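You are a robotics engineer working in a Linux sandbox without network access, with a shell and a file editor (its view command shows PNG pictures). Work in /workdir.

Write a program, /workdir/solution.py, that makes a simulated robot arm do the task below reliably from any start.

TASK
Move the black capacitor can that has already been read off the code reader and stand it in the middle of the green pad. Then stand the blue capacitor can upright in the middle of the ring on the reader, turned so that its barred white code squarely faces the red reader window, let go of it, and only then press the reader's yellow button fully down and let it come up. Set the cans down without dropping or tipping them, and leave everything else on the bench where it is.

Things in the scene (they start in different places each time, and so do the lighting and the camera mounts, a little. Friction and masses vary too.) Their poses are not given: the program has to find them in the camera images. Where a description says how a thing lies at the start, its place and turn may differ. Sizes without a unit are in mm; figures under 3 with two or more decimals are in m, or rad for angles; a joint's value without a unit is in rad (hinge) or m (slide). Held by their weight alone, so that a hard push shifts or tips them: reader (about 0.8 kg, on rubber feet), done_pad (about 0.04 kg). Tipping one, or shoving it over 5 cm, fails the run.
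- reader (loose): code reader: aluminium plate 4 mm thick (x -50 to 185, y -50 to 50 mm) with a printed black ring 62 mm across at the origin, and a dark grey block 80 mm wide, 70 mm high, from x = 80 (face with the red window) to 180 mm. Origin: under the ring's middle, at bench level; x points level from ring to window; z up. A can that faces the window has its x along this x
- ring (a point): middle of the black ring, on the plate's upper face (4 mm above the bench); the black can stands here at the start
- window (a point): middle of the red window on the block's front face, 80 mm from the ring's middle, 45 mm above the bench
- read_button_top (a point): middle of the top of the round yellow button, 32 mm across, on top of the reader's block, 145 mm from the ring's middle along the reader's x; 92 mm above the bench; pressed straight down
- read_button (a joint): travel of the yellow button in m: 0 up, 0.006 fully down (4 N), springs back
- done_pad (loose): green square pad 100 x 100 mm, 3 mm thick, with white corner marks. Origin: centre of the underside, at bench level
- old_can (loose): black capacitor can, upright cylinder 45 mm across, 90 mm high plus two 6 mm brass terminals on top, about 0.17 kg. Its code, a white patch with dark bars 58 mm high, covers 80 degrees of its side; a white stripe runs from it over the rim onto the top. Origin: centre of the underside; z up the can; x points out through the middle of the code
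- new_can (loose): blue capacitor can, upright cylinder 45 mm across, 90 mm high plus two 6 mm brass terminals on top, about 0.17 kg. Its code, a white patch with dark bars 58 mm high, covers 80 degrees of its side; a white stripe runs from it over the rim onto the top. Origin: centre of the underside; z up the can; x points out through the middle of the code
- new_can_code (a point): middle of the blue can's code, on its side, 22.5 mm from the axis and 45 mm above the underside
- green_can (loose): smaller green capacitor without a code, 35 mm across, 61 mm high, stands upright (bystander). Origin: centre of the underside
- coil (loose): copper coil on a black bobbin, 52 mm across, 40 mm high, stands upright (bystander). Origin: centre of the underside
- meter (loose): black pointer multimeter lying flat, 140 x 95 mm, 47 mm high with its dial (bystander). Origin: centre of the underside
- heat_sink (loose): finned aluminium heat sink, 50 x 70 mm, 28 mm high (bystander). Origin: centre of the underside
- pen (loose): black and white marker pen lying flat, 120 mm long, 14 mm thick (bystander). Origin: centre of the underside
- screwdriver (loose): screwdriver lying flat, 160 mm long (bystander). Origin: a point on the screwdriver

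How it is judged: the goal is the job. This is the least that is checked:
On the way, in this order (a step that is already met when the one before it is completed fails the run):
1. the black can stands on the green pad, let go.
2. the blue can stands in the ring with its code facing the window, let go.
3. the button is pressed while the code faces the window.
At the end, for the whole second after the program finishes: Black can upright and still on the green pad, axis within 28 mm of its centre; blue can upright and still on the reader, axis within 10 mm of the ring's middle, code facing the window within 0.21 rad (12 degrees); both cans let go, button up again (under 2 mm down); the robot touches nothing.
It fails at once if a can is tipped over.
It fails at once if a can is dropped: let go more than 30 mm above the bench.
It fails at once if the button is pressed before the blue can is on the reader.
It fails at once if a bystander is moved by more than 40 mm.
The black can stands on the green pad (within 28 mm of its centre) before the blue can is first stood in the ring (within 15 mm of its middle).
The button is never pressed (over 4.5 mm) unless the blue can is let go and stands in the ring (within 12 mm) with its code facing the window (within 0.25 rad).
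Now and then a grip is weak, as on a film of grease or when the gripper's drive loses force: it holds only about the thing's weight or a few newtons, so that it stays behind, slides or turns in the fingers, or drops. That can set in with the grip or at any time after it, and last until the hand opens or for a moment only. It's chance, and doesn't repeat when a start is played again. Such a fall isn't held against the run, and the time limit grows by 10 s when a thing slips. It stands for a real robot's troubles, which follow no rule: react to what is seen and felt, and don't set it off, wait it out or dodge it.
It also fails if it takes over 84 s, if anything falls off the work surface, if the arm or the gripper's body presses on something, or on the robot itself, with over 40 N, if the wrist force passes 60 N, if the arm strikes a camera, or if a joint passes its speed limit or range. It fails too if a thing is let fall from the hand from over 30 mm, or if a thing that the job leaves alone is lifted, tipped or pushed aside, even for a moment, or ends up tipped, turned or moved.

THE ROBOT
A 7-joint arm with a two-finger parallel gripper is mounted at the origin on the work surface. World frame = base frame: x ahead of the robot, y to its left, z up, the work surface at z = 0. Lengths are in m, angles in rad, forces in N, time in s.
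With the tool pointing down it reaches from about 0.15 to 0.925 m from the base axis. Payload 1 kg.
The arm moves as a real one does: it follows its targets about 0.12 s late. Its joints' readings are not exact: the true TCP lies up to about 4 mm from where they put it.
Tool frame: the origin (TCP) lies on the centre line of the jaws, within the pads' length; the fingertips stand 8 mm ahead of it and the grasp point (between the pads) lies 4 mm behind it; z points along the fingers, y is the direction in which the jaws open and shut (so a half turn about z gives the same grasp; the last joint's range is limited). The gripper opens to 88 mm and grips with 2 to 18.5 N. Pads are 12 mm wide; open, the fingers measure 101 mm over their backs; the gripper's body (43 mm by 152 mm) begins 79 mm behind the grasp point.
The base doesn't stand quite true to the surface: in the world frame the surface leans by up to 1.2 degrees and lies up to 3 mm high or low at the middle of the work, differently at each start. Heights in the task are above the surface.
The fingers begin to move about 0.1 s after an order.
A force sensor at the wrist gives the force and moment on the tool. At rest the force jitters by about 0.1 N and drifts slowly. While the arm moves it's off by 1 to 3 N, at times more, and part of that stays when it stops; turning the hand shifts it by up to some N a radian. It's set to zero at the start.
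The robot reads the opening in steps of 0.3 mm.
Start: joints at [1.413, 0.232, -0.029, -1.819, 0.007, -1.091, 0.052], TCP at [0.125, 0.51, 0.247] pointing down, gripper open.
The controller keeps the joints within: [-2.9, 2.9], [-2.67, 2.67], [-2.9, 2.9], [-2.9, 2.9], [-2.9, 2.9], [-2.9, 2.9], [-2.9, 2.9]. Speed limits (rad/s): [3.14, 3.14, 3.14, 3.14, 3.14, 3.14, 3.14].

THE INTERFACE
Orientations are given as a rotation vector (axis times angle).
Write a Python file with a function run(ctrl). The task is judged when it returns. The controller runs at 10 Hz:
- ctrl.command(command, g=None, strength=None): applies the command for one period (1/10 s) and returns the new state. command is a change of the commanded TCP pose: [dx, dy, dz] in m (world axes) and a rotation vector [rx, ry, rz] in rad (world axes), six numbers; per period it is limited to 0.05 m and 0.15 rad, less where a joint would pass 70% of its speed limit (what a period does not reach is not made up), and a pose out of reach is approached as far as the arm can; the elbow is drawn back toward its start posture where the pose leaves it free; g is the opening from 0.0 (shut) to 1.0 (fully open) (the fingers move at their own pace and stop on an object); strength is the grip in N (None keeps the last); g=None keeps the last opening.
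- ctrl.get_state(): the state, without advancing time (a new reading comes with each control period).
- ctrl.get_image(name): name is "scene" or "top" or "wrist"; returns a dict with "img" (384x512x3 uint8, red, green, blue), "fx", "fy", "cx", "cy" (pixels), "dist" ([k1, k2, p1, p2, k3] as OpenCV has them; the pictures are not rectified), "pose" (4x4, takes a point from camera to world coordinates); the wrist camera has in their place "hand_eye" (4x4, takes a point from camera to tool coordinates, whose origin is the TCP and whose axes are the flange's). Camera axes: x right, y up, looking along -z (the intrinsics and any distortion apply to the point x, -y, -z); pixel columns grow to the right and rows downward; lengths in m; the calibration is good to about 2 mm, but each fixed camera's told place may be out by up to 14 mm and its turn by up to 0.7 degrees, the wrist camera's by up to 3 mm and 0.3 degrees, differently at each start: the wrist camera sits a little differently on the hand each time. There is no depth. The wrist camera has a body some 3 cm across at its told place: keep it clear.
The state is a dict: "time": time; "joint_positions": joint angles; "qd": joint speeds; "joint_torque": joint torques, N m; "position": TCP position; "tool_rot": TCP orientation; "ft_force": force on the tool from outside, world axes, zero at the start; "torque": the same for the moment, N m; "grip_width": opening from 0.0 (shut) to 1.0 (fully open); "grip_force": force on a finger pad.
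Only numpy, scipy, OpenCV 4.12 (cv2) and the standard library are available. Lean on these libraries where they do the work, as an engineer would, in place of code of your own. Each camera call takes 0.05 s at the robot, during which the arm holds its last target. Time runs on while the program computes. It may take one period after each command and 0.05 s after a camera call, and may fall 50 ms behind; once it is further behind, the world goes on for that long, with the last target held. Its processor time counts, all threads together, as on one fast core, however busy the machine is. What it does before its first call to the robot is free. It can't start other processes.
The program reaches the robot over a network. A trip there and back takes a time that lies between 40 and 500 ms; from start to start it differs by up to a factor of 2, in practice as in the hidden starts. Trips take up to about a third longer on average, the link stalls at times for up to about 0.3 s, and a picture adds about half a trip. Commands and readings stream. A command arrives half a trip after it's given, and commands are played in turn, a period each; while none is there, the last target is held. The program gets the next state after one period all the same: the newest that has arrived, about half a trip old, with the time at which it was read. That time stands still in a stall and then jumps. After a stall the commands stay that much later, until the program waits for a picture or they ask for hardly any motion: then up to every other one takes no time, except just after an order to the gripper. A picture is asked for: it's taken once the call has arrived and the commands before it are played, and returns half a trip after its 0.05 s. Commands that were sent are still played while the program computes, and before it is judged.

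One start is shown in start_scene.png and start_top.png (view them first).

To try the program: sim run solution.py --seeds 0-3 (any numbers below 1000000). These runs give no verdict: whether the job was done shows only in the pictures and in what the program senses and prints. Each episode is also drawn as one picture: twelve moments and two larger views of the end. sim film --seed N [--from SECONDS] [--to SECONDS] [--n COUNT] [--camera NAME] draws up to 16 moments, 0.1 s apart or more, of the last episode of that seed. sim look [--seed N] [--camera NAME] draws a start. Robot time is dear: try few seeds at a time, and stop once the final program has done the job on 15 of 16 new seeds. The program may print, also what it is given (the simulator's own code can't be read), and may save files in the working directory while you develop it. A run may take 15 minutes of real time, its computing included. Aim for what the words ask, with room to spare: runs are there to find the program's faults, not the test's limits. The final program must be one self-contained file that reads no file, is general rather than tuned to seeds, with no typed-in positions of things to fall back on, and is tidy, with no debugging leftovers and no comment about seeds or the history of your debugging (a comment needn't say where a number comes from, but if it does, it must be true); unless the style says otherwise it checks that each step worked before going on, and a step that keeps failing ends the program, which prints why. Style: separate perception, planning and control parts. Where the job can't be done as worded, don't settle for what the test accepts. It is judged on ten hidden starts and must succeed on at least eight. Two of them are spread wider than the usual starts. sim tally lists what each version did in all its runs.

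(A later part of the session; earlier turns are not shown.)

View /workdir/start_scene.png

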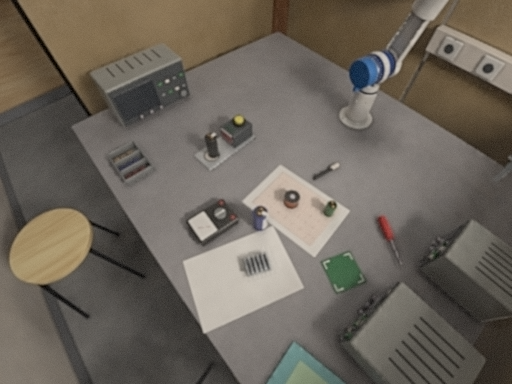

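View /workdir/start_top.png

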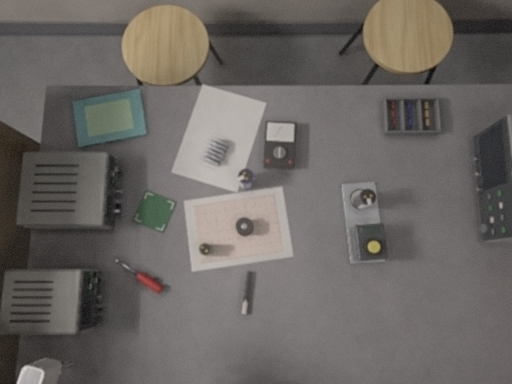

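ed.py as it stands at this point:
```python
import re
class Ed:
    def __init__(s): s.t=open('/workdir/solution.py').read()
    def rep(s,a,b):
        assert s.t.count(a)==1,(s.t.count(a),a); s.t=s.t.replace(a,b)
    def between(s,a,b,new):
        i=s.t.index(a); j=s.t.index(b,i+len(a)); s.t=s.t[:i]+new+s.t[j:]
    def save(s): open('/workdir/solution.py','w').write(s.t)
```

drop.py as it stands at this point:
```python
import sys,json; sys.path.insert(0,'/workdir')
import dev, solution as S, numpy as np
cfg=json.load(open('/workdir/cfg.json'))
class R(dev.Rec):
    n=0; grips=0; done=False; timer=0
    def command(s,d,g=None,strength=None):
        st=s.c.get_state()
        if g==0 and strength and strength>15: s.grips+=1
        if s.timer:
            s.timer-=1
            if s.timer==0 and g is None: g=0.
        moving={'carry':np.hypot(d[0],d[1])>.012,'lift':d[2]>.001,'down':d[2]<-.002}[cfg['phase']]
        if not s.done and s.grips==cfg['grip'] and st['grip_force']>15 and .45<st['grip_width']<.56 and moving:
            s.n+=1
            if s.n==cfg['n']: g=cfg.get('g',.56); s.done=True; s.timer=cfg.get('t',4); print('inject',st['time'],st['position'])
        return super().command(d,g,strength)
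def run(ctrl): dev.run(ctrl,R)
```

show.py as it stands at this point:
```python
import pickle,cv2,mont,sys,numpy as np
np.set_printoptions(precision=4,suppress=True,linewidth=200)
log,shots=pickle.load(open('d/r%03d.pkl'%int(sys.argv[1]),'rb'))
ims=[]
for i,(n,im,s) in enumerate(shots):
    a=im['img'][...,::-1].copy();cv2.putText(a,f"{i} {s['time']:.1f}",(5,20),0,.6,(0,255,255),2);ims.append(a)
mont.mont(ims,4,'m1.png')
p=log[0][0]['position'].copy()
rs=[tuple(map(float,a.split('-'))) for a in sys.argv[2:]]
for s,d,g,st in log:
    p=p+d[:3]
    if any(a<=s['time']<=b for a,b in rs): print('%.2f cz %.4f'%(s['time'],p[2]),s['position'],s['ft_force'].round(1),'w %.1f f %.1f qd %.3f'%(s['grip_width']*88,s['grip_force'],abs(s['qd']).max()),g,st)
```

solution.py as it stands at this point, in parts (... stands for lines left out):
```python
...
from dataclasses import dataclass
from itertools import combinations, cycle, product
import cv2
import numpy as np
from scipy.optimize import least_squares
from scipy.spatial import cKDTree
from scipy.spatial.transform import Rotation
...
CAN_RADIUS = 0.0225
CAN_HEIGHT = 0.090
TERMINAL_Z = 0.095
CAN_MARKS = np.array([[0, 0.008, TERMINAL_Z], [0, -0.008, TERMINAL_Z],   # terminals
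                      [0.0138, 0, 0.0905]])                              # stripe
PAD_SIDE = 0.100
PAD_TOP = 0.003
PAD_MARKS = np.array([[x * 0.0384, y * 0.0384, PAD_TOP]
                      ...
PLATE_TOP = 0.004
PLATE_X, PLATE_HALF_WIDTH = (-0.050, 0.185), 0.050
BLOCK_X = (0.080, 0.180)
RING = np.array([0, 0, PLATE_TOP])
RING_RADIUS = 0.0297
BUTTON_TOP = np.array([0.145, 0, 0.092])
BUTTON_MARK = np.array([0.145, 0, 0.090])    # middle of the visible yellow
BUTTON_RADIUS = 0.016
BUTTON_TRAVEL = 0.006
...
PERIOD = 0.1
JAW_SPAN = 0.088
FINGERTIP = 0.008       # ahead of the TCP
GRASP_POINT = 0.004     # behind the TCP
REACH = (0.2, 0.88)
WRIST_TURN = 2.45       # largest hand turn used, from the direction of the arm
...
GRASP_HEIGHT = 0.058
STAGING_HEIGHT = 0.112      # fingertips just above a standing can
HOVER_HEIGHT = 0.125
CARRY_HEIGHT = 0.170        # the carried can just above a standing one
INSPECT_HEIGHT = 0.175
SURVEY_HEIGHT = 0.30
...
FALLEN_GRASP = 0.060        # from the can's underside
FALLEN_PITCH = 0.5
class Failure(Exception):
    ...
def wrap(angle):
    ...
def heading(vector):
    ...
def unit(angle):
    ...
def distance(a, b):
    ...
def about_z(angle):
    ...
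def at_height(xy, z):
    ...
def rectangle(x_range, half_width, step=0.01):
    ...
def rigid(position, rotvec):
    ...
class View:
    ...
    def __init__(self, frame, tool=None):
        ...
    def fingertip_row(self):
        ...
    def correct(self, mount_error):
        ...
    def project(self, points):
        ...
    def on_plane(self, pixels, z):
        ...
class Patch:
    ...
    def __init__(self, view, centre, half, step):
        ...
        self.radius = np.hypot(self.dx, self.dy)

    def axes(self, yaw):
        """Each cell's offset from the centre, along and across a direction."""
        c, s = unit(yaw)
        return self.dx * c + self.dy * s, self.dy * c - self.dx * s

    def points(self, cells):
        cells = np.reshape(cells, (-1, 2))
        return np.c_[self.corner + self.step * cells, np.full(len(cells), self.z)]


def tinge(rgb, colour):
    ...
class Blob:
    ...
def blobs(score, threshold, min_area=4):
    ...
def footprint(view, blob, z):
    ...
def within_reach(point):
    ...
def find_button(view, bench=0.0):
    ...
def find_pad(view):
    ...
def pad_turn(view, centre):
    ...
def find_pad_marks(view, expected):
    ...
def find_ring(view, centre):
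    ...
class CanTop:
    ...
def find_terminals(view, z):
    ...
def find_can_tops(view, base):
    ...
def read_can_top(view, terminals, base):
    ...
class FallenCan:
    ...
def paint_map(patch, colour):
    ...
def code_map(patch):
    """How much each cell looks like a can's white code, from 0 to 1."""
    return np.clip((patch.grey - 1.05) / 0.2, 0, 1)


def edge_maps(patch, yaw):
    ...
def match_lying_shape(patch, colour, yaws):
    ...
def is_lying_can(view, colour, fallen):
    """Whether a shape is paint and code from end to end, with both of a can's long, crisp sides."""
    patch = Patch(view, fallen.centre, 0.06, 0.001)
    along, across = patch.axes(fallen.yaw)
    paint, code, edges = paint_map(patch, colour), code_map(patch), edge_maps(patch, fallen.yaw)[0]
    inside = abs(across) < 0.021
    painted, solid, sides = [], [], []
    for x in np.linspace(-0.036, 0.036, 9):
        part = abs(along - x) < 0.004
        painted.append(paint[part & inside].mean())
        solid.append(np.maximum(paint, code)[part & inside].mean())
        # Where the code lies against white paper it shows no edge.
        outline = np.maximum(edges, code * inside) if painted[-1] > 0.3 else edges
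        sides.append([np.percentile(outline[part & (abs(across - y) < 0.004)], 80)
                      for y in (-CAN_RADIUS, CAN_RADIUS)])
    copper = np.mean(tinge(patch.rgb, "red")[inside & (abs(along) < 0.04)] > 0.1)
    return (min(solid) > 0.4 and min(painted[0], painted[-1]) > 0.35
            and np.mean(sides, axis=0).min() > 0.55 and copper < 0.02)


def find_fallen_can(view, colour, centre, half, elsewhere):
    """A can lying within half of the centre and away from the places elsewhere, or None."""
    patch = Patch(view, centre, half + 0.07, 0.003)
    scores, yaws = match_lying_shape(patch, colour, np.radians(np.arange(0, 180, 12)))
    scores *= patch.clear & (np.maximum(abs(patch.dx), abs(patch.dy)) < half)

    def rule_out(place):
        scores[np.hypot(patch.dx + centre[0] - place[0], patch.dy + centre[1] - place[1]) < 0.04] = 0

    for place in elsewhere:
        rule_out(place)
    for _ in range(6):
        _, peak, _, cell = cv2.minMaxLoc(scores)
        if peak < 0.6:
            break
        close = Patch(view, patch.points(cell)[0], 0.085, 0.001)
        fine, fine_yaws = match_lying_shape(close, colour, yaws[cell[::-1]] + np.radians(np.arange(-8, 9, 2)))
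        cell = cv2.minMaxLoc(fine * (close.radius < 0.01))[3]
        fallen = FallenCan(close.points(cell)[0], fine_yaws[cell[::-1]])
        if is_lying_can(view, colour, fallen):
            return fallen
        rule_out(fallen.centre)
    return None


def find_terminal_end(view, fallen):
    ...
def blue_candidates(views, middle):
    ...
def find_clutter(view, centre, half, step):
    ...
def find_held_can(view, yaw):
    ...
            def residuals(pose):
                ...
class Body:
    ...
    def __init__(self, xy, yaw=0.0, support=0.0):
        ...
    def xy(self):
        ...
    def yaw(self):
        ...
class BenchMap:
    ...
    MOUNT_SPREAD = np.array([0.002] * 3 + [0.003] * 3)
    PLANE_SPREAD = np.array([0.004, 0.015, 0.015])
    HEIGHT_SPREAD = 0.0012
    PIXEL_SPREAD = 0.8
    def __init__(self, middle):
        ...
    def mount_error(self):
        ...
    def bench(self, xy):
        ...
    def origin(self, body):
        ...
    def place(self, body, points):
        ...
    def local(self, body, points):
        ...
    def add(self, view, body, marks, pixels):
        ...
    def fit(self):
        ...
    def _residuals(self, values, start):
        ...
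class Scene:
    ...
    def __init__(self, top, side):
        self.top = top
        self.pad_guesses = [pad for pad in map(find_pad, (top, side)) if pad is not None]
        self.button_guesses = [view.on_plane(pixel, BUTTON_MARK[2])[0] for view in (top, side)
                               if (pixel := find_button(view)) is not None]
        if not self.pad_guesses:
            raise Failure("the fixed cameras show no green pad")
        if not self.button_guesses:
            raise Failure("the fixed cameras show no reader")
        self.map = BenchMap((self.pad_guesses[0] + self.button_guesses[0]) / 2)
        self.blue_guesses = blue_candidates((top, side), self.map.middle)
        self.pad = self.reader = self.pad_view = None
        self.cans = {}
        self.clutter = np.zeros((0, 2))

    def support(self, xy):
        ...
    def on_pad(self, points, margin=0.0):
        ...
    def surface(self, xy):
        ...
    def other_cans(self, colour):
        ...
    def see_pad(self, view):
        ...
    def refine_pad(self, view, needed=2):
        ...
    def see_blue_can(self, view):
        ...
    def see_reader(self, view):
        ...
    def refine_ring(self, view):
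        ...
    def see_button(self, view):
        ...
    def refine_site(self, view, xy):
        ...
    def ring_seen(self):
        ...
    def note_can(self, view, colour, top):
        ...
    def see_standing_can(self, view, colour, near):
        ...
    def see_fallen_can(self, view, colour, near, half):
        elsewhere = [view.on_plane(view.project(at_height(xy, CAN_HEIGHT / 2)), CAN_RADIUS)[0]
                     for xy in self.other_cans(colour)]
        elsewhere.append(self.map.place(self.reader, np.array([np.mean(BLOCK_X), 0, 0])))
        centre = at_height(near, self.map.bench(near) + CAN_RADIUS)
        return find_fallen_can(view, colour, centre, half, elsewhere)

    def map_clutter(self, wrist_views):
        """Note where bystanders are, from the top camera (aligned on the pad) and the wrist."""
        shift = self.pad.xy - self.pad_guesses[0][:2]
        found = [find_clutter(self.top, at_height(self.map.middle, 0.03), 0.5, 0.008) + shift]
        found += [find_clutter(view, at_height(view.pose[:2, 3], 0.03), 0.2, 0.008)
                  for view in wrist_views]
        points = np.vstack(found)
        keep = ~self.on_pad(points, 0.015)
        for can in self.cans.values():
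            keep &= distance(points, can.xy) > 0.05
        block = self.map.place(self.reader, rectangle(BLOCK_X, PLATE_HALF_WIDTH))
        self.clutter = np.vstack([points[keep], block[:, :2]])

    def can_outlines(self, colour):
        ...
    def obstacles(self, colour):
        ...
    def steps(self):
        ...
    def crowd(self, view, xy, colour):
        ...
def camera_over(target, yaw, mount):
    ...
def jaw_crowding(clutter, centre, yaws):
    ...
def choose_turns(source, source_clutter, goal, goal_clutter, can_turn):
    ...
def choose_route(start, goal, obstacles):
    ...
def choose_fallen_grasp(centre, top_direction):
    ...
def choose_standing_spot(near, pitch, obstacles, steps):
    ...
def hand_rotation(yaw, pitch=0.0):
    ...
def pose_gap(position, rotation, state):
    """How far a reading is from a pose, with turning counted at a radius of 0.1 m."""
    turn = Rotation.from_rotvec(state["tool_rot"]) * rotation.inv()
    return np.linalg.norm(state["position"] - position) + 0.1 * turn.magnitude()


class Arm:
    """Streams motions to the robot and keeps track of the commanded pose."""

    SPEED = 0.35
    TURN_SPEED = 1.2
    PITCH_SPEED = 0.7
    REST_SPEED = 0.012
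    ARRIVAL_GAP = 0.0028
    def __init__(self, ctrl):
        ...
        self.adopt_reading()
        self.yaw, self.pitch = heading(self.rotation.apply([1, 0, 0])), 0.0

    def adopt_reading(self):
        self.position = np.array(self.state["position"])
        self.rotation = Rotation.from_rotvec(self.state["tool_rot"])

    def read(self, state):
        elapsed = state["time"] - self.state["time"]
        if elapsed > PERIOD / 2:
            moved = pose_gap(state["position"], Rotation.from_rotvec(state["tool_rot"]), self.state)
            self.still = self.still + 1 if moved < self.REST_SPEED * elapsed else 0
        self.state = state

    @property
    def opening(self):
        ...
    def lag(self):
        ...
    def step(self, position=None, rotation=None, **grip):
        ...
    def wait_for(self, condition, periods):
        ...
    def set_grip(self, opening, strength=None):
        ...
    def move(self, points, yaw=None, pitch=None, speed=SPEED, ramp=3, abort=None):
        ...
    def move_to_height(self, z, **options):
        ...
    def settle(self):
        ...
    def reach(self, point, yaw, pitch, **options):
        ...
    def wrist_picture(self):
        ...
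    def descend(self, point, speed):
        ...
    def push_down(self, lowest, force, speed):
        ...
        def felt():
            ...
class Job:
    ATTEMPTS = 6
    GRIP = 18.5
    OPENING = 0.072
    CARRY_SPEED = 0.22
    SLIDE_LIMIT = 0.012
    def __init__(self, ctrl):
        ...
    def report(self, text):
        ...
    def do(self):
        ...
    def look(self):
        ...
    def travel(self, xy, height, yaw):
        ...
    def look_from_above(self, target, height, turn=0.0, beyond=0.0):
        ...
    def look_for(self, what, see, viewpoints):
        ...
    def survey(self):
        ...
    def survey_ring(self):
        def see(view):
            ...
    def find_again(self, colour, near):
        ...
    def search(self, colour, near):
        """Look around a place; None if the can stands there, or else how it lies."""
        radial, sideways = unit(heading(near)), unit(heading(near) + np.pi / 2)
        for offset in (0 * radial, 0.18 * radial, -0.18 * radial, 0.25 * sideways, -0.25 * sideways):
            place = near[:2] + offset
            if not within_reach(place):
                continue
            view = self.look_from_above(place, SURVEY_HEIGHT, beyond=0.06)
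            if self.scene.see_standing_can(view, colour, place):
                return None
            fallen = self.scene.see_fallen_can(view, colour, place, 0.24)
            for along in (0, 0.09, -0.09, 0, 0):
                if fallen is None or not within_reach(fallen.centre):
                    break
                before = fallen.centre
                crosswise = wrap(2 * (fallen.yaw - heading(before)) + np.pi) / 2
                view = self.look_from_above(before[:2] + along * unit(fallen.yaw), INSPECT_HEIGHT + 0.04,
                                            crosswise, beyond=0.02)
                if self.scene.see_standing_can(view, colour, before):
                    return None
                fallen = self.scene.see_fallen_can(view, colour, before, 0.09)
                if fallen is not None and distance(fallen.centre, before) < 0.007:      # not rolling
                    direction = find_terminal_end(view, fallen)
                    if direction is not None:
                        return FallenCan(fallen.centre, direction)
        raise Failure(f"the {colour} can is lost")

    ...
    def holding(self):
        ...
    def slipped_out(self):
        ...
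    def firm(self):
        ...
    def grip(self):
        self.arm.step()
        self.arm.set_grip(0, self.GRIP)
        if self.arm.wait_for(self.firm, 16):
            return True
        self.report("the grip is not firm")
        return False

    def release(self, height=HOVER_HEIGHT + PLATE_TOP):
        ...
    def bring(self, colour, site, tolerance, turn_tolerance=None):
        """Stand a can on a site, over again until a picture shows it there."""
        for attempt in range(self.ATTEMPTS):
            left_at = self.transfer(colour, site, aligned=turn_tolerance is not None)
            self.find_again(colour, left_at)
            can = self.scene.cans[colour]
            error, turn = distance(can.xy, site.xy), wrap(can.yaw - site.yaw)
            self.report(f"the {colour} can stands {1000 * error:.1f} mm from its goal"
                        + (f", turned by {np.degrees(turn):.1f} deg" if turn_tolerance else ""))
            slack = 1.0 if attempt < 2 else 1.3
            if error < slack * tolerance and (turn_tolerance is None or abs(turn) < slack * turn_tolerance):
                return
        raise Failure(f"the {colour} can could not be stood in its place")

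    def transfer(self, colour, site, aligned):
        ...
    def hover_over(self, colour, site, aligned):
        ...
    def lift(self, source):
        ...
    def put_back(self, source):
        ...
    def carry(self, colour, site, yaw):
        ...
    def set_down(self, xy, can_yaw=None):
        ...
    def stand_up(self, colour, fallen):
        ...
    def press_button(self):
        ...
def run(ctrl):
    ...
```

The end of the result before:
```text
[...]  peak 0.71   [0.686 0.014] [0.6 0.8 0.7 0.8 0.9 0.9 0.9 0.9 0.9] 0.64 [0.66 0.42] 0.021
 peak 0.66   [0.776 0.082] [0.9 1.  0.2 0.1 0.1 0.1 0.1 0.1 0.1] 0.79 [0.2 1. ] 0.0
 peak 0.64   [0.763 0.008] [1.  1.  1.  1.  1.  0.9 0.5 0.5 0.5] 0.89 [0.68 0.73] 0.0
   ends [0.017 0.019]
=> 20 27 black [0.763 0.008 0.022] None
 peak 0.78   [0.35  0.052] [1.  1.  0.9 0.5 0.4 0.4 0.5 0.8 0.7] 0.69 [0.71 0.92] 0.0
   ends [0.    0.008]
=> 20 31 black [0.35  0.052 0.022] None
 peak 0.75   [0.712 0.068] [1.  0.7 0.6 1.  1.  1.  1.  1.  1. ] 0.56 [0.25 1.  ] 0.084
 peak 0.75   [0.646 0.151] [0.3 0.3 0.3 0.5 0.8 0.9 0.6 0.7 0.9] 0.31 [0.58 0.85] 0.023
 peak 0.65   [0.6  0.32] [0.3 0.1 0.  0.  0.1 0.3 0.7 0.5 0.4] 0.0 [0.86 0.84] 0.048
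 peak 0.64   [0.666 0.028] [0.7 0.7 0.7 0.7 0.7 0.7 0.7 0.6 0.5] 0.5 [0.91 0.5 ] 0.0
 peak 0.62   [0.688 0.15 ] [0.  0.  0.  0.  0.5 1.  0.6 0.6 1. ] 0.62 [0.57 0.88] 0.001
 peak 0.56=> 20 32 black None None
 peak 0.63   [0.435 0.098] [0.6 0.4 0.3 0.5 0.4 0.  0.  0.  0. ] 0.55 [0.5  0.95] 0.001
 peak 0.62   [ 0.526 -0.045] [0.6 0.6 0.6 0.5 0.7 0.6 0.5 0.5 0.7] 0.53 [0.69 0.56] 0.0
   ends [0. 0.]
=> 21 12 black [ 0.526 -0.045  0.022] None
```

```bash
cd /workdir; python3 - <<'E'
from ed import Ed
e=Ed()
e.rep('''def find_fallen_can(view, colour, centre, half, elsewhere):
    """A can lying within half of the centre and away from the places elsewhere, or None."""
''','''def find_fallen_can(view, colour, centre, half, elsewhere, clutter):
    """A can lying within half of the centre and away from the places elsewhere, or None.

    Shapes on clutter that was there from the start count for less.
    """
''')
e.rep('''    scores *= patch.clear &''','''    scores -= 0.25 * cv2.blur(cv2.dilate(patch.raster(clutter), np.ones((4, 4))), (11, 11))
    scores *= patch.clear &''')
e.rep('''    def points(self, cells):''','''    def raster(self, points):
        """1 in the cells that hold one of the points, else 0."""
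        cells = np.round((points - self.corner) / self.step).astype(int)
        cells = cells[((cells >= 0) & (cells < self.size)).all(axis=1)]
        image = np.zeros_like(self.grey)
        image[cells[:, 1], cells[:, 0]] = 1
        return image

    def points(self, cells):''')
e.rep("centre, half, elsewhere)\n\n","centre, half, elsewhere, self.clutter)\n\n")
e.rep("(0, 0.09, -0.09, 0, 0)","(0, 0.09, -0.09, 0)")
e.save()
E
echo '{"grip":2,"phase":"down","n":9}' > cfg.json; sim run drop.py --seeds 12 | grep -v '^  *res\|^  *held' ; echo '{"grip":1,"phase":"carry","n":9}' > cfg.json; sim run drop.py --seeds 15 | grep -v '^  *res\|^  *held';  sim run drop.py --seeds 17-18 | grep -v '^  *res\|^  *held'
```

```text
seed 12: ran (56.65 s, 1.71 s of it while the program computed)
  peaks (forces smoothed over 0.04 s; joint_speed as a share of its limit): {'wrist_N': 18.73, 'joint_speed': 0.51}
  printed:
     11.2 s  the grip on the black can is weak
     12.8 s  the black can stands 346.8 mm from its goal
    inject 21.9833 [0.6153 0.3333 0.1157]
     22.4 s  the can dropped out of the fingers
     23.6 s  the black can stands 9.1 mm from its goal
     30.5 s  the grip is not firm
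     32.5 s  the blue can stands 153.9 mm from its goal, turned by 130.4 deg
           touch: start 0.0710 z -4.2
     47.7 s  the blue can stands 1.7 mm from its goal, turned by -0.2 deg
           touch: start 0.1088 z -15.2
     54.8 s  the button met its stop 10.2 mm down
     55.3 s  DONE
    d/r023.pkl cpu 2.5 mount [-0.0017  0.0016  0.001  -0.0011  0.0096 -0.0154] plane [ 0.0024  0.0011 -0.0059] dz [ 0.0001 -0.0003  0.0003  0.0001 -0.0002  0.      0.      0.0001]
seed 12 drawn, picture: /workdir/pics/film_26_12.png
1 run
seed 15: ran (28.52 s, 1.6 s of it while the program computed)
  peaks (forces smoothed over 0.04 s; joint_speed as a share of its limit): {'wrist_N': 2.66, 'joint_speed': 0.41}
  printed:
    inject 13.475 [0.6425 0.0406 0.1741]
     13.9 s  the black can slipped on the way
    Traceback (most recent call last):
      File "/workdir/dev.py", line 25, in run
        try: job.do(); job.report('DONE')
             ~~~~~~^^
      File "/workdir/solution.py", line 1001, in do
        self.bring("black", self.scene.pad, tolerance=0.012)
        ~~~~~~~~~~^^^^^^^^^^^^^^^^^^^^^^^^^^^^^^^^^^^^^^^^^^
      File "/workdir/solution.py", line 1132, in bring
        self.find_again(colour, left_at)
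        ~~~~~~~~~~~~~~~^^^^^^^^^^^^^^^^^
      File "/workdir/solution.py", line 1065, in find_again
        fallen = self.search(colour, near)
      File "/workdir/solution.py", line 1097, in search
        raise Failure(f"the {colour} can is lost")
    solution.Failure: the black can is lost
    d/r024.pkl cpu 2.1 mount [ 0.0017 -0.0001  0.     -0.0006  0.0004 -0.001 ] plane [ 0.0001 -0.003   0.01  ] dz [ 0.0002 -0.     -0.0004  0.0002]
seed 15 drawn, picture: /workdir/pics/film_27_15.png
1 run
seed 17: stopped at 84.00 s: out of time (84.0 s, 1.77 s of it while the program computed)
  peaks (forces smoothed over 0.04 s; joint_speed as a share of its limit): {'wrist_N': 9.8, 'joint_speed': 0.38}
  printed:
    inject 13.725 [ 0.6609 -0.0426  0.1755]
     14.1 s  the black can slipped on the way
     18.5 s  the black can has fallen over
     25.5 s  the grip is not firm
     32.2 s  the black can has fallen over
           touch: start 0.0696 z -7.2
     52.2 s  the black can stands 194.4 mm from its goal
           touch: start 0.0736 z -5.9
     67.2 s  the black can stands 0.7 mm from its goal
           touch: start 0.0675 z -6.1
     82.8 s  the blue can stands 1.6 mm from its goal, turned by -0.3 deg
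seed 18: ran (53.26 s, 1.06 s of it while the program computed)
  peaks (forces smoothed over 0.04 s; joint_speed as a share of its limit): {'wrist_N': 17.24, 'joint_speed': 0.42}
  printed:
    inject 13.85 [ 0.5868 -0.0536  0.1783]
     14.2 s  the black can slipped on the way
     16.5 s  the black can stands 177.4 mm from its goal
           touch: start 0.0725 z -6.2
     29.9 s  the black can stands 2.0 mm from its goal
           touch: start 0.0717 z -6.0
     44.3 s  the blue can stands 0.7 mm from its goal, turned by -0.7 deg
           touch: start 0.1091 z -15.4
     51.4 s  the button met its stop 10.4 mm down
     51.9 s  DONE
    d/r025.pkl cpu 2.1 mount [-0.002  -0.0015  0.0004 -0.0027  0.0056 -0.0124] plane [0.0035 0.0099 0.0008] dz [ 0.0007 -0.0006  0.0003  0.0002 -0.0002 -0.      0.    ]
seed 17 drawn, picture: /workdir/pics/film_29_17.png
seed 18 drawn, picture: /workdir/pics/film_29_18.png
2 run
```

```bash
cd /workdir; python3 show.py 23 29-30.6; cat > t8.py <<'E'
import pickle,cv2,numpy as np,sys,types,mont
exec(open('t7.py').read().split("L=[")[0])
log,shots=pickle.load(open('d/r024.pkl','rb'))
V=[S.View(im,S.rigid(s['position'],s['tool_rot']) if n=='wrist' else None) for n,im,s in shots]
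sc=S.Scene(V[0],V[1]);print(sc.see_pad(V[3]),sc.see_blue_can(V[4]),sc.see_reader(V[5]));sc.map_clutter(V[3:6])
for i in range(9,len(V)):
    print(i,sc.see_fallen_can(V[i],'black',shots[i][2]['position'],.24))
a=shots[0][1]['img'][...,::-1].copy()
for u,v in V[0].project(np.c_[sc.clutter,np.full(len(sc.clutter),.03)]): cv2.circle(a,(int(u),int(v)),0,(0,0,255))
mont.mont([a]+[s[1]['img'][...,::-1] for s in shots[9:]],3,'m1.png')
E
python3 t8.py
cat > t9.py <<'E'
import pickle,numpy as np,cv2,glob,solution as S
from scipy.optimize import least_squares
np.set_printoptions(precision=1,suppress=True,linewidth=200)
def solve(D,tilt=1e-6,foc=1e-6,vt=1e-6,vr=1e-6,tz=0):
    sg,bd,mid,EV=D;nb=len(bd)
    keys=[];vi=[]
    for s in sg:
        k=s[2].tobytes()
        if k not in keys: keys.append(k)
        vi.append(keys.index(k))
    nv=len(keys) if vt>1e-5 else 0
    st=np.concatenate([b[0] for b in bd])
    sig=np.r_[[.002]*3,[.003]*3,.004,.015,.015,tilt,tilt,foc,np.tile([.01,.01,.1,.0012],nb),np.tile([vt]*3+[vr]*3,nv)]
    def un(x):
        x=x*sig;B=x[12:12+4*nb].reshape(-1,4).copy();B[:,:3]+=st.reshape(-1,4)[:,:3];return x,B
    def org(x,B,b): return np.r_[B[b,:2],x[6]+x[7:9]@(B[b,:2]-mid)+bd[b][1]+B[b,3]]
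    def f(x0):
        x,B=un(x0);E=S.rigid(x[:3],x[3:6]);W=cv2.Rodrigues(np.r_[x[9:11],0])[0];r=[]
        for (K,d,T,M,b,k,p),v in zip(sg,vi):
            T=T.copy();T[:3,:3]=W@T[:3,:3]
            if nv: y=x[12+4*nb+6*v:][:6];T=T@S.rigid(y[:3],y[3:])
            P=T@M@E;K=K.copy();K[0,0]*=1+x[11];K[1,1]*=1+x[11];k=k.copy()
            if len(k)==3 and k[0,2]>.05:k[:2,2]+=tz
            q=(k@S.about_z(B[b,2]).T+org(x,B,b)-P[:3,3])@P[:3,:3]
            r.append((cv2.projectPoints(q,np.zeros(3),np.zeros(3),K,d)[0][:,0]-p).ravel()/.8)
        return np.concatenate(r+[x0])
    r=least_squares(f,np.zeros(len(sig)),max_nfev=6,loss='soft_l1',f_scale=2);x,B=un(r.x)
    T=[e for e in EV if e[0]=='touch' and e[2]]
    rb=[s[4] for s in sg if len(s[5])==1][0]
    return r.cost,(org(x,B,rb)[2]+.094-T[-1][2])*1e3,x
Ds=[pickle.load(open('d/s%03d.pkl'%i,'rb')) for i in(9,10,11,12,13,15,16,19,23,25)]
for kw in({},{'tilt':.004},{'foc':.005},{'tz':.001},{'tz':-.001},{'vt':.0006,'vr':.002}):
    R=[solve(D,**kw) for D in Ds];e=np.array([r[1] for r in R])
    print(kw,'cost %.1f'%np.mean([r[0] for r in R]),'btn',e,'rms %.1f'%np.sqrt((e**2).mean()),'mean x',np.mean([r[2][:12] for r in R],0)*1e3)
E
python3 t9.py
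```

View /workdir/m1.png

```text
29.06 cz 0.0601 [0.5454 0.1528 0.0604] [-0.1  0.   0.5] w 59.2 f 0.0 qd 0.042 None None
29.08 cz 0.0601 [0.5453 0.1528 0.0603] [-0.2  0.2  0.2] w 54.9 f 0.0 qd 0.044 None None
29.08 cz 0.0601 [0.5453 0.1528 0.0603] [-0.2  0.2  0.2] w 54.9 f 0.0 qd 0.044 None None
29.35 cz 0.0601 [0.5458 0.153  0.0603] [0.3 0.1 0.3] w 44.9 f 10.3 qd 0.006 None None
29.45 cz 0.0601 [0.5459 0.1531 0.0604] [-0.5 -0.1  0.3] w 44.9 f 5.0 qd 0.007 None None
29.56 cz 0.0601 [0.5462 0.1532 0.0605] [-0.4  0.1 -0. ] w 44.6 f 4.9 qd 0.034 None None
29.66 cz 0.0601 [0.5462 0.153  0.0605] [-0.2 -0.1  0.2] w 44.6 f 4.9 qd 0.038 None None
29.76 cz 0.0601 [0.5462 0.1531 0.0605] [-0.4  0.1  0.3] w 44.6 f 4.9 qd 0.037 None None
29.86 cz 0.0601 [0.5462 0.1531 0.0605] [-0.3  0.   0.3] w 44.6 f 4.9 qd 0.036 None None
29.96 cz 0.0601 [0.5462 0.1531 0.0605] [-0.2  0.   0.3] w 44.6 f 4.9 qd 0.034 None None
30.06 cz 0.0601 [0.5462 0.1531 0.0605] [-0.2  0.   0.2] w 44.6 f 4.9 qd 0.032 None None
30.16 cz 0.0601 [0.5462 0.1531 0.0605] [-0.1  0.   0. ] w 44.6 f 4.9 qd 0.031 None None
30.26 cz 0.0601 [0.5462 0.1531 0.0605] [-0.  -0.1  0. ] w 44.6 f 4.9 qd 0.030 None None
30.37 cz 0.0601 [0.5462 0.1531 0.0605] [-0.1 -0.   0.2] w 44.6 f 4.9 qd 0.029 None None
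30.46 cz 0.0601 [0.5462 0.1531 0.0605] [-0.1 -0.   0.1] w 44.6 f 4.9 qd 0.029 None None
30.56 cz 0.0601 [0.5462 0.1531 0.0605] [ 0.1 -0.  -0.1] w 44.6 f 4.9 qd 0.028 0.8181818181818181 None
True True True
 peak 0.94   [0.76  0.035] [1.  0.7 0.7 1.  1.  1.  1.  1.  0.9] 0.71 [1.   0.84] 0.063
 peak 0.82   [0.637 0.1  ] [0.5 0.2 0.2 0.2 0.2 0.2 0.2 0.3 0.7] 0.72 [0.97 0.92] 0.0
9 FallenCan(centre=array([0.637, 0.1  , 0.024]), yaw=np.float64(1.8500490071139892))
 peak 0.78   [0.636 0.102] [0.5 0.1 0.1 0.1 0.1 0.1 0.1 0.1 0.5] 0.52 [0.89 0.85] 0.0
10 FallenCan(centre=array([0.636, 0.102, 0.024]), yaw=np.float64(1.8151424220741026))
 peak 0.73   [0.636 0.104] [0.5 0.1 0.1 0.1 0.1 0.1 0.1 0.1 0.4] 0.38 [0.93 0.9 ] 0.0
 peak 0.61   [0.468 0.238] [0.4 0.4 0.4 0.3 0.1 0.  0.  0.  0. ] 0.33 [0.86 0.72] 0.092
 peak 0.61   [ 0.743 -0.002] [1.  1.  0.9 0.9 1.  1.  0.7 0.8 0.9] 0.66 [1.   0.46] 0.064
 peak 0.5311 None
 peak 0.69   [ 0.832 -0.012] [0.9 0.9 0.1 0.  0.  0.  0.  0.  0.2] 0.74 [1.   0.17] 0.0
 peak 0.65   [0.816 0.047] [0.8 0.8 0.4 0.4 0.3 0.3 0.4 0.4 0.3] 0.79 [0.73 0.98] 0.0
 peak 0.63   [ 0.784 -0.   ] [0.9 0.9 0.5 0.4 0.4 0.4 0.8 0.8 0.8] 0.41 [1.   0.19] 0.0
 peak 0.62   [0.756 0.031] [0.6 0.6 0.6 0.9 0.9 0.9 0.8 0.8 0.8] 0.58 [0.45 0.84] 0.076
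 peak 0.61   [0.992 0.002] [0.7 0.7 0.6 0.6 0.5 0.5 0.5 0.5 0.5] 0.46 [1.  0.9] 0.0
12 FallenCan(centre=array([0.992, 0.002, 0.024]), yaw=np.float64(1.9198621771937625))
 peak 0.5413 None
 peak 0.70   [0.626 0.498] [0.9 0.9 0.7 0.9 0.9 0.9 0.8 0.8 0.8] 0.7 [0.48 0.82] 0.0
 peak 0.64   [0.621 0.163] [0.9 0.8 0.7 0.6 0.2 0.  0.  0.  0. ] 0.62 [0.36 0.96] 0.0
 peak 0.6014 None
 peak 0.67   [0.641 0.103] [0.5 0.2 0.1 0.1 0.  0.1 0.  0.  0. ] 0.59 [0.78 0.85] 0.0
 peak 0.6015 None
{} cost 31.0 btn [ 1.1  0.8  1.1  0.8  0.5 -2.3  1.4  2.3  4.   4.7] rms 2.3 mean x [-0.2 -0.3  0.2 -0.7  0.4 -2.4  1.   2.  -4.7 -0.   0.   0. ]
{'tilt': 0.004} cost 30.8 btn [ 0.7  0.7  1.3  0.8  0.4 -2.4  1.4  2.2  3.7  4.6] rms 2.3 mean x [-0.2 -0.3  0.2 -0.7  0.3 -2.   1.   1.9 -4.5 -0.2  0.8  0. ]
{'foc': 0.005} cost 31.6 btn [ 0.8  0.8  1.   0.8  0.6 -2.3  1.4  2.4  3.7  4.6] rms 2.3 mean x [-0.2 -0.3  0.1 -0.7  0.3 -2.1  1.   2.  -4.7 -0.   0.   0.4]
{'tz': 0.001} cost 34.3 btn [ 0.2  1.   0.8  0.8  0.1 -2.8  1.2  1.9  3.5  3.1] rms 1.9 mean x [-0.2 -0.2  0.1 -0.4  0.3 -2.1  0.6  1.8 -4.3 -0.   0.   0. ]
{'tz': -0.001} cost 31.2 btn [ 1.7 -0.6  2.9  1.5  0.9 -2.6  1.6  2.6  4.4  5.6] rms 2.9 mean x [-0.2 -0.4  0.2 -0.6  0.2 -1.9  1.4  1.9 -4.6 -0.   0.   0. ]
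{'vt': 0.0006, 'vr': 0.002} cost 23.9 btn [ 0.5  0.7  0.8  0.8  0.6 -2.4  1.4  2.1  3.6  4.5] rms 2.2 mean x [-0.2 -0.2  0.2 -0.5  0.2 -1.4  0.9  1.4 -4.3 -0.   0.   0. ]
```

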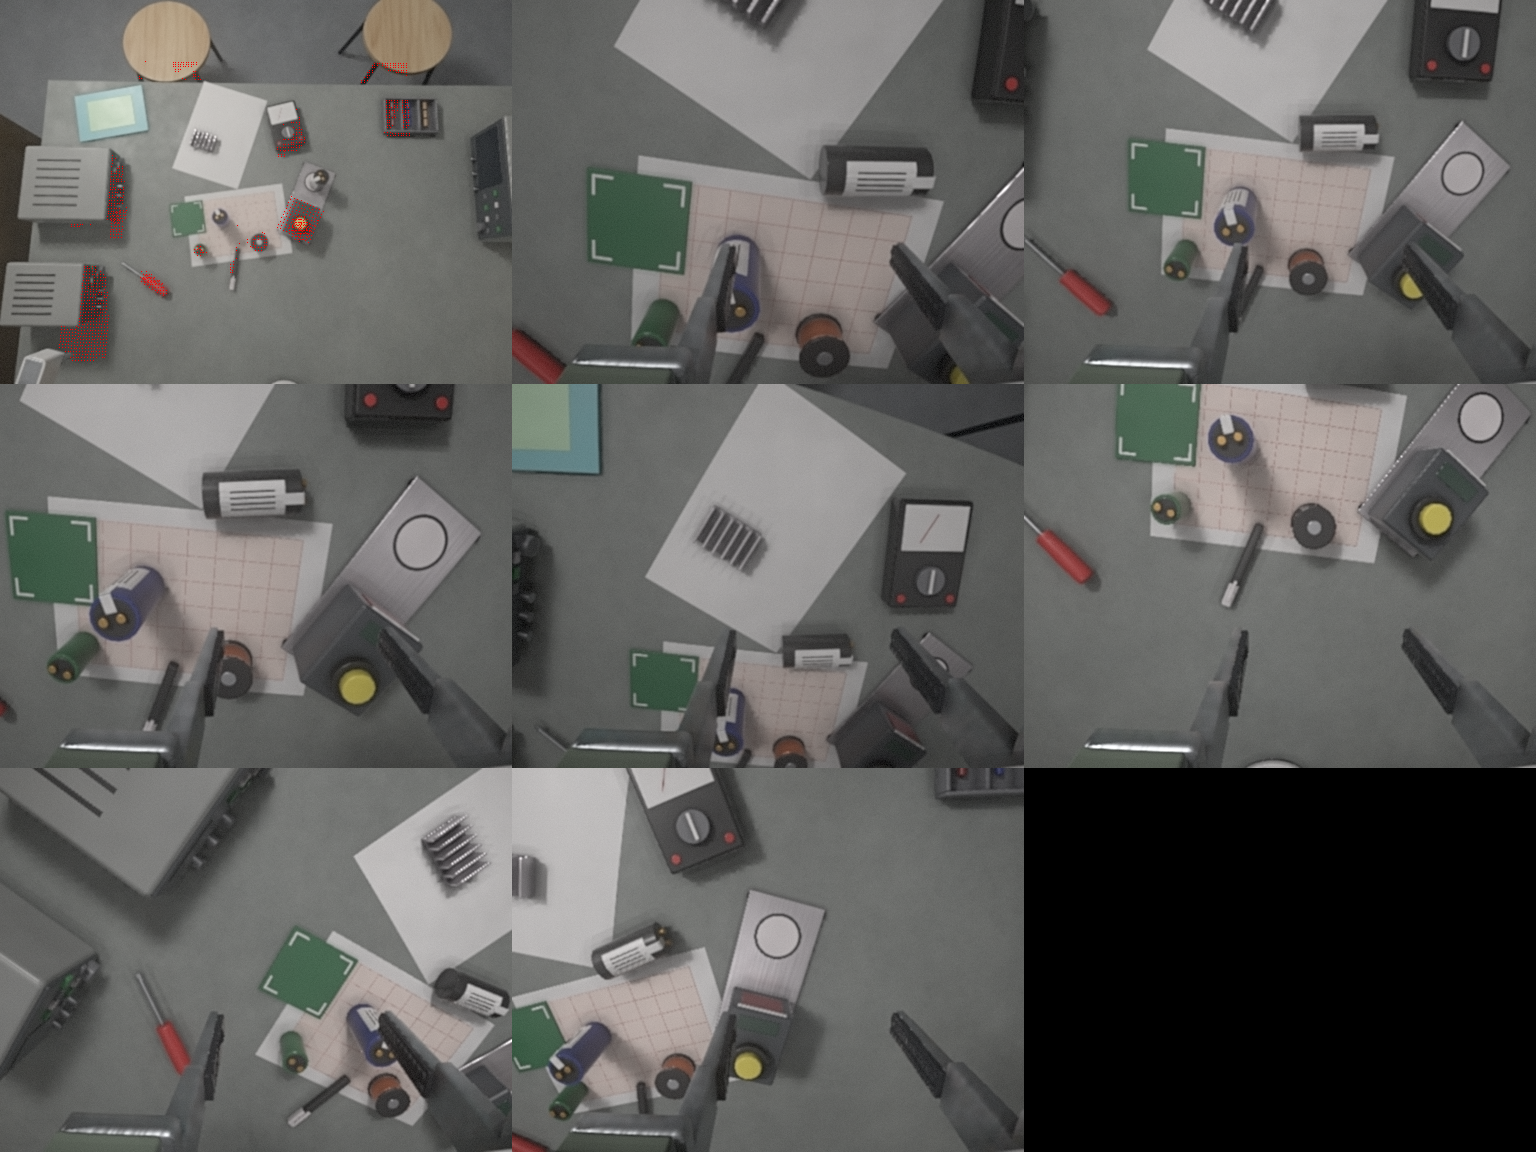

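```bash
cd /workdir; python3 - <<'E'
from ed import Ed
e=Ed()
e.rep('''    """How much each cell looks like a can's white code, from 0 to 1."""
    return np.clip((patch.grey - 1.05) / 0.2, 0, 1)
''','''    """How much each cell looks like a can's white code, bars included, from 0 to 1."""
    bar = 2 * round(0.002 / patch.step) + 1
    return cv2.morphologyEx(np.clip((patch.grey - 1.05) / 0.2, 0, 1), cv2.MORPH_CLOSE, np.ones((bar, bar)))
''')
e.rep("min(solid) > 0.4 and min(painted[0], painted[-1]) > 0.35","min(solid) > 0.35 and min(painted[0], painted[-1]) > 0.25")
e.rep("TURN_SPEED = 1.2","TURN_SPEED = 1.4")
e.rep("PITCH_SPEED = 0.7","PITCH_SPEED = 0.85")
e.rep("        if self.arm.wait_for(self.firm, 16):","        if self.arm.wait_for(self.holding, 14) and self.arm.wait_for(self.firm, 4):")
e.rep('''            slack = 1.0 if attempt < 2 else 1.3
''','''            slack = 1.0 if attempt < 2 else 1.3      # repeated tries cost time and risk a drop
''')
e.rep('''        self.top = top
''','''        self.top_view = top
''')
e.rep("find_clutter(self.top,","find_clutter(self.top_view,")
e.rep('''    def read(self, state):
        elapsed''','''    def read(self, state):
        """Take in a new reading and note whether it shows the arm at rest."""
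        elapsed''')
e.save()
E
python3 t8.py | grep -v peak; sim run drop.py --seeds 15 | grep -v '^  *res\|^  *held'; sed -n '100,345p' solution.py
```

```text
True True True
9 FallenCan(centre=array([0.637, 0.1  , 0.024]), yaw=np.float64(1.8500490071139892))
10 FallenCan(centre=array([0.636, 0.102, 0.024]), yaw=np.float64(1.8151424220741026))
11 FallenCan(centre=array([0.636, 0.104, 0.023]), yaw=np.float64(1.8151424220741026))
12 FallenCan(centre=array([0.816, 0.047, 0.024]), yaw=np.float64(0.24434609527920614))
seed 15: ran (76.47 s, 1.56 s of it while the program computed)
  peaks (forces smoothed over 0.04 s; joint_speed as a share of its limit): {'wrist_N': 14.9, 'joint_speed': 0.5}
  printed:
    inject 13.3917 [0.6423 0.0496 0.1738]
     13.8 s  the black can slipped on the way
     18.2 s  the black can has fallen over
           touch: start 0.0665 z -6.6
     38.1 s  the black can stands 137.7 mm from its goal
           touch: start 0.0698 z -6.3
     52.4 s  the black can stands 2.2 mm from its goal
           touch: start 0.0667 z -6.5
     68.1 s  the blue can stands 0.7 mm from its goal, turned by 0.9 deg
           touch: start 0.1025 z -12.3
     74.6 s  the button met its stop 7.3 mm down
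     75.1 s  DONE
    d/r026.pkl cpu 3.2 mount [ 0.0014  0.0004  0.0003 -0.0005  0.0058 -0.0073] plane [ 0.0007 -0.0046  0.0114] dz [ 0.0005 -0.0001 -0.0001  0.0001 -0.0003  0.     -0.    ]
seed 15 drawn, picture: /workdir/pics/film_30_15.png
1 run
    matrix[:3, :3] = cv2.Rodrigues(np.asarray(rotvec, float))[0]
    matrix[:3, 3] = position
    return matrix


# ======================================================================
# Perception
# ======================================================================

class View:
    """A colour-balanced picture together with the geometry of its camera."""

    def __init__(self, frame, tool=None):
        rgb = cv2.GaussianBlur(frame["img"].astype(np.float32), (0, 0), 0.7)
        sample = rgb[::6, ::6].reshape(-1, 3) + 1
        tint = np.median(sample / sample.mean(axis=1, keepdims=True), axis=0)
        self.rgb = rgb / (tint * np.median(sample)).astype(np.float32)
        self.matrix = np.array([[frame["fx"], 0, frame["cx"]],
                                [0, frame["fy"], frame["cy"]], [0, 0, 1]])
        self.dist = np.asarray(frame["dist"], float)
        self.tool = np.eye(4) if tool is None else tool
        mount = frame["pose"] if tool is None else frame["hand_eye"]
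        self.mount = np.asarray(mount) @ np.diag([1, -1, -1, 1])
        self.pose = self.tool @ self.mount
        self.clear_rows = len(rgb) if tool is None else self.fingertip_row()

    def fingertip_row(self):
        tip = (self.tool @ [0.006, 0, FINGERTIP, 1])[:3]
        return self.project(tip)[0, 1]

    def correct(self, mount_error):
        self.pose = self.tool @ self.mount @ mount_error

    def project(self, points):
        local = (np.reshape(points, (-1, 3)) - self.pose[:3, 3]) @ self.pose[:3, :3]
        zero = np.zeros(3)
        return cv2.projectPoints(local, zero, zero, self.matrix, self.dist)[0][:, 0]

    def on_plane(self, pixels, z):
        """Where the rays through the pixels meet the level plane at height z."""
        flat = cv2.undistortPoints(np.reshape(pixels, (-1, 1, 2)).astype(float),
                                   self.matrix, self.dist)[:, 0]
        rays = np.c_[flat, np.ones(len(flat))] @ self.pose[:3, :3].T
        return self.pose[:3, 3] + rays * (z - self.pose[2, 3]) / rays[:, 2:]


class Patch:
    """A square of a level plane as a view shows it, resampled to true scale."""

    def __init__(self, view, centre, half, step):
        self.step, self.z = step, centre[2]
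        self.size = 2 * round(half / step) + 1
        self.corner = centre[:2] - step * (self.size // 2)
        to_world = np.array([[step, 0, self.corner[0]], [0, step, self.corner[1]], [0, 0, self.z]])
        to_world[:, 2] -= view.pose[:3, 3]
        to_camera = view.pose[:3, :3].T @ to_world
        maps = cv2.initUndistortRectifyMap(view.matrix, view.dist, np.linalg.inv(to_camera),
                                           np.eye(3), (self.size, self.size), cv2.CV_32FC1)
        self.rgb = cv2.remap(view.rgb, *maps, cv2.INTER_LINEAR, borderValue=(1, 1, 1))
        self.grey = self.rgb.mean(axis=2)
        self.clear = maps[1] < view.clear_rows
        axis = step * (np.arange(self.size) - self.size // 2)
        self.dx, self.dy = np.meshgrid(axis, axis)
        self.radius = np.hypot(self.dx, self.dy)

    def axes(self, yaw):
        """Each cell's offset from the centre, along and across a direction."""
        c, s = unit(yaw)
        return self.dx * c + self.dy * s, self.dy * c - self.dx * s

    def raster(self, points):
        """1 in the cells that hold one of the points, else 0."""
        cells = np.round((points - self.corner) / self.step).astype(int)
        cells = cells[((cells >= 0) & (cells < self.size)).all(axis=1)]
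        image = np.zeros_like(self.grey)
        image[cells[:, 1], cells[:, 0]] = 1
        return image

    def points(self, cells):
        cells = np.reshape(cells, (-1, 2))
        return np.c_[self.corner + self.step * cells, np.full(len(cells), self.z)]


def tinge(rgb, colour):
    """How strongly each pixel leans to the named colour; about 0 for grey."""
    r, g, b = rgb[..., 0], rgb[..., 1], rgb[..., 2]
    scale = np.maximum(np.maximum(r, g), b) + 0.15
    if colour == "green":
        return (g - np.maximum(r, b)) / scale
    if colour == "blue":
        return (b - np.maximum(r, g)) / scale
    if colour == "yellow":
        return (np.minimum(r, g) - b) / scale
    if colour == "red":
        return (r - np.maximum(g, b)) / scale
    return np.minimum(r - b, 2.5 * (g - b)) / scale      # brass


@dataclass
class Blob:
    centre: np.ndarray
    area: float
    strength: float
    cells: np.ndarray


def blobs(score, threshold, min_area=4):
    """Connected regions where the score passes the threshold, with weighted centres."""
    count, labels, stats, _ = cv2.connectedComponentsWithStats((score > threshold).astype(np.uint8))
    found = []
    for label in range(1, count):
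        x, y, w, h, area = stats[label]
        if area >= min_area:
            rows, columns = np.nonzero(labels[y:y + h, x:x + w] == label)
            cells = np.c_[columns + x, rows + y]
            values = score[rows + y, columns + x]
            centre = np.average(cells, axis=0, weights=values - threshold + 1e-6)
            found.append(Blob(centre, area, values.mean(), cells))
    return found


def footprint(view, blob, z):
    """Centre, diameter and elongation of a blob laid on the level plane at height z."""
    points = view.on_plane(blob.cells, z)
    spread = np.sqrt(np.linalg.eigvalsh(np.cov(points[:, :2].T)).clip(1e-10))
    return points.mean(axis=0), 4 * np.sqrt(spread.prod()), spread[1] / spread[0]


def within_reach(point):
    return point[0] > 0 and REACH[0] < np.hypot(*point[:2]) < REACH[1]


def find_button(view, bench=0.0):
    """The button's pixel, or None."""
    best, best_score = None, 0
    for blob in blobs(tinge(view.rgb, "yellow"), 0.2, 25):
        centre, size, elongation = footprint(view, blob, bench + BUTTON_MARK[2])
        misfit = abs(np.log(size / (2 * BUTTON_RADIUS))) + np.log(elongation)
        score = blob.strength * (0.7 - misfit)
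        if within_reach(centre) and score > best_score:
            best, best_score = blob.centre, score
    return best


def find_pad(view):
    """The rough centre of the pad, or None."""
    best, best_score = None, 0
    for blob in blobs(tinge(view.rgb, "green"), 0.09, 200):
        centre, size, elongation = footprint(view, blob, PAD_TOP)
        misfit = abs(np.log(size / (1.1 * PAD_SIDE))) + np.log(elongation)
        brightness = view.rgb[blob.cells[:, 1], blob.cells[:, 0]].mean()
        score = blob.strength * (0.7 - misfit) / brightness
        if within_reach(centre) and score > best_score:
            best, best_score = centre, score
    return best


def pad_turn(view, centre):
    """The yaw of the pad's edges."""
    green = tinge(Patch(view, centre, 0.08, 0.002).rgb, "green")
    cells = max(blobs(green, 0.09), key=lambda blob: blob.area).cells
    return np.radians(cv2.minAreaRect(cells.astype(np.float32))[2])


def find_pad_marks(view, expected):
    """Indices and pixels of those corner marks that show whole near their expected places."""
    corners, pixels = [], []
    for corner, place in enumerate(expected):
        patch = Patch(view, place, 0.024, 0.0005)
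        green = tinge(patch.rgb, "green") > 0.08
        if green.mean() < 0.25:
            continue
        level = (np.median(patch.grey[green]) + np.percentile(patch.grey[patch.radius < 0.012], 95)) / 2
        for blob in blobs(patch.grey, level, 200):
            shape = np.zeros(green.shape, np.uint8)
            shape[blob.cells[:, 1], blob.cells[:, 0]] = 1
            border = cv2.dilate(shape, np.ones((9, 9))) > cv2.dilate(shape, np.ones((7, 7)))
            centre = patch.points(blob.cells.mean(axis=0))[0]
            if (blob.area * patch.step ** 2 < 1.9e-4 and distance(centre, place) < 0.008
                    and green[border].mean() > 0.93):
                corners.append(corner)
                pixels.append(view.project(centre)[0])
    return corners, pixels


def find_ring(view, centre):
    """The pixel of the ring's middle near a guess, or None; the ring may be partly hidden."""
    patch = Patch(view, centre, 0.065, 0.0005)
    shade = np.log(patch.grey + 0.1)
    lines = cv2.morphologyEx(shade, cv2.MORPH_BLACKHAT, np.ones((15, 15), np.uint8))
    lines = np.clip(lines - 0.1, 0, 0.4) / 0.4
    rim = round(0.036 / patch.step)
    middle = slice(patch.size // 2 - rim, patch.size // 2 + rim + 1)
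    circle = np.exp(-0.5 * ((patch.radius[middle, middle] - RING_RADIUS) / 0.001) ** 2)
    match = cv2.matchTemplate(lines, (circle / circle.sum()).astype(np.float32), cv2.TM_CCORR)
    _, score, _, cell = cv2.minMaxLoc(match)
    if score < 0.25:
        return None
    return view.project(patch.points(np.add(cell, rim)))[0]


@dataclass
class CanTop:
    colour: str
    pixels: np.ndarray      # in the order of CAN_MARKS
    centre: np.ndarray
    yaw: float


def find_terminals(view, z):
    """Pixels and places of the small brass spots, taken to be at height z."""
    brass = tinge(view.rgb, "brass")
    shine = brass * np.sqrt(view.rgb.mean(axis=2)) * (brass > 0.15)      # favours the lit tops
    spots = []
    for blob in blobs(shine - 0.55 * cv2.dilate(shine, np.ones((11, 11))).clip(0.15), 0, 6):
        centre, size, elongation = footprint(view, blob, z)
        if 0.004 < size < 0.015 and elongation < 2.2 and blob.strength > 0.03:
            spots.append((blob.centre, centre))
    return spots


def find_can_tops(view, base):
    """The tops of upright cans whose undersides are at about the given height."""
    spots = find_terminals(view, base + TERMINAL_Z)
    tops = []
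    for pair in combinations(spots, 2):
        if 0.012 < distance(pair[0][1], pair[1][1]) < 0.020:
            top = read_can_top(view, pair, base)
            if top is not None:
                tops.append(top)
    return tops


def read_can_top(view, terminals, base):
    """Tell a can's turn and colour from what surrounds a pair of terminals."""
    pixels, points = map(np.array, zip(*terminals))
    centre = points.mean(axis=0)
    patch = Patch(view, at_height(centre, base + CAN_MARKS[2, 2]), 0.03, 0.0005)
    yaw = heading(points[0] - points[1]) - np.pi / 2
    along, across = patch.axes(yaw)
    front, back = (np.median(patch.grey[(abs(along - x) < 0.004) & (abs(across) < 0.003)])
                   for x in (0.013, -0.013))
    if back > front:
        front, back, yaw, pixels = back, front, yaw + np.pi, pixels[::-1]
        along, across = -along, -across
    cap = (abs(patch.radius - 0.016) < 0.002) & (along < 0.012) & (abs(along) > 0.006)
```

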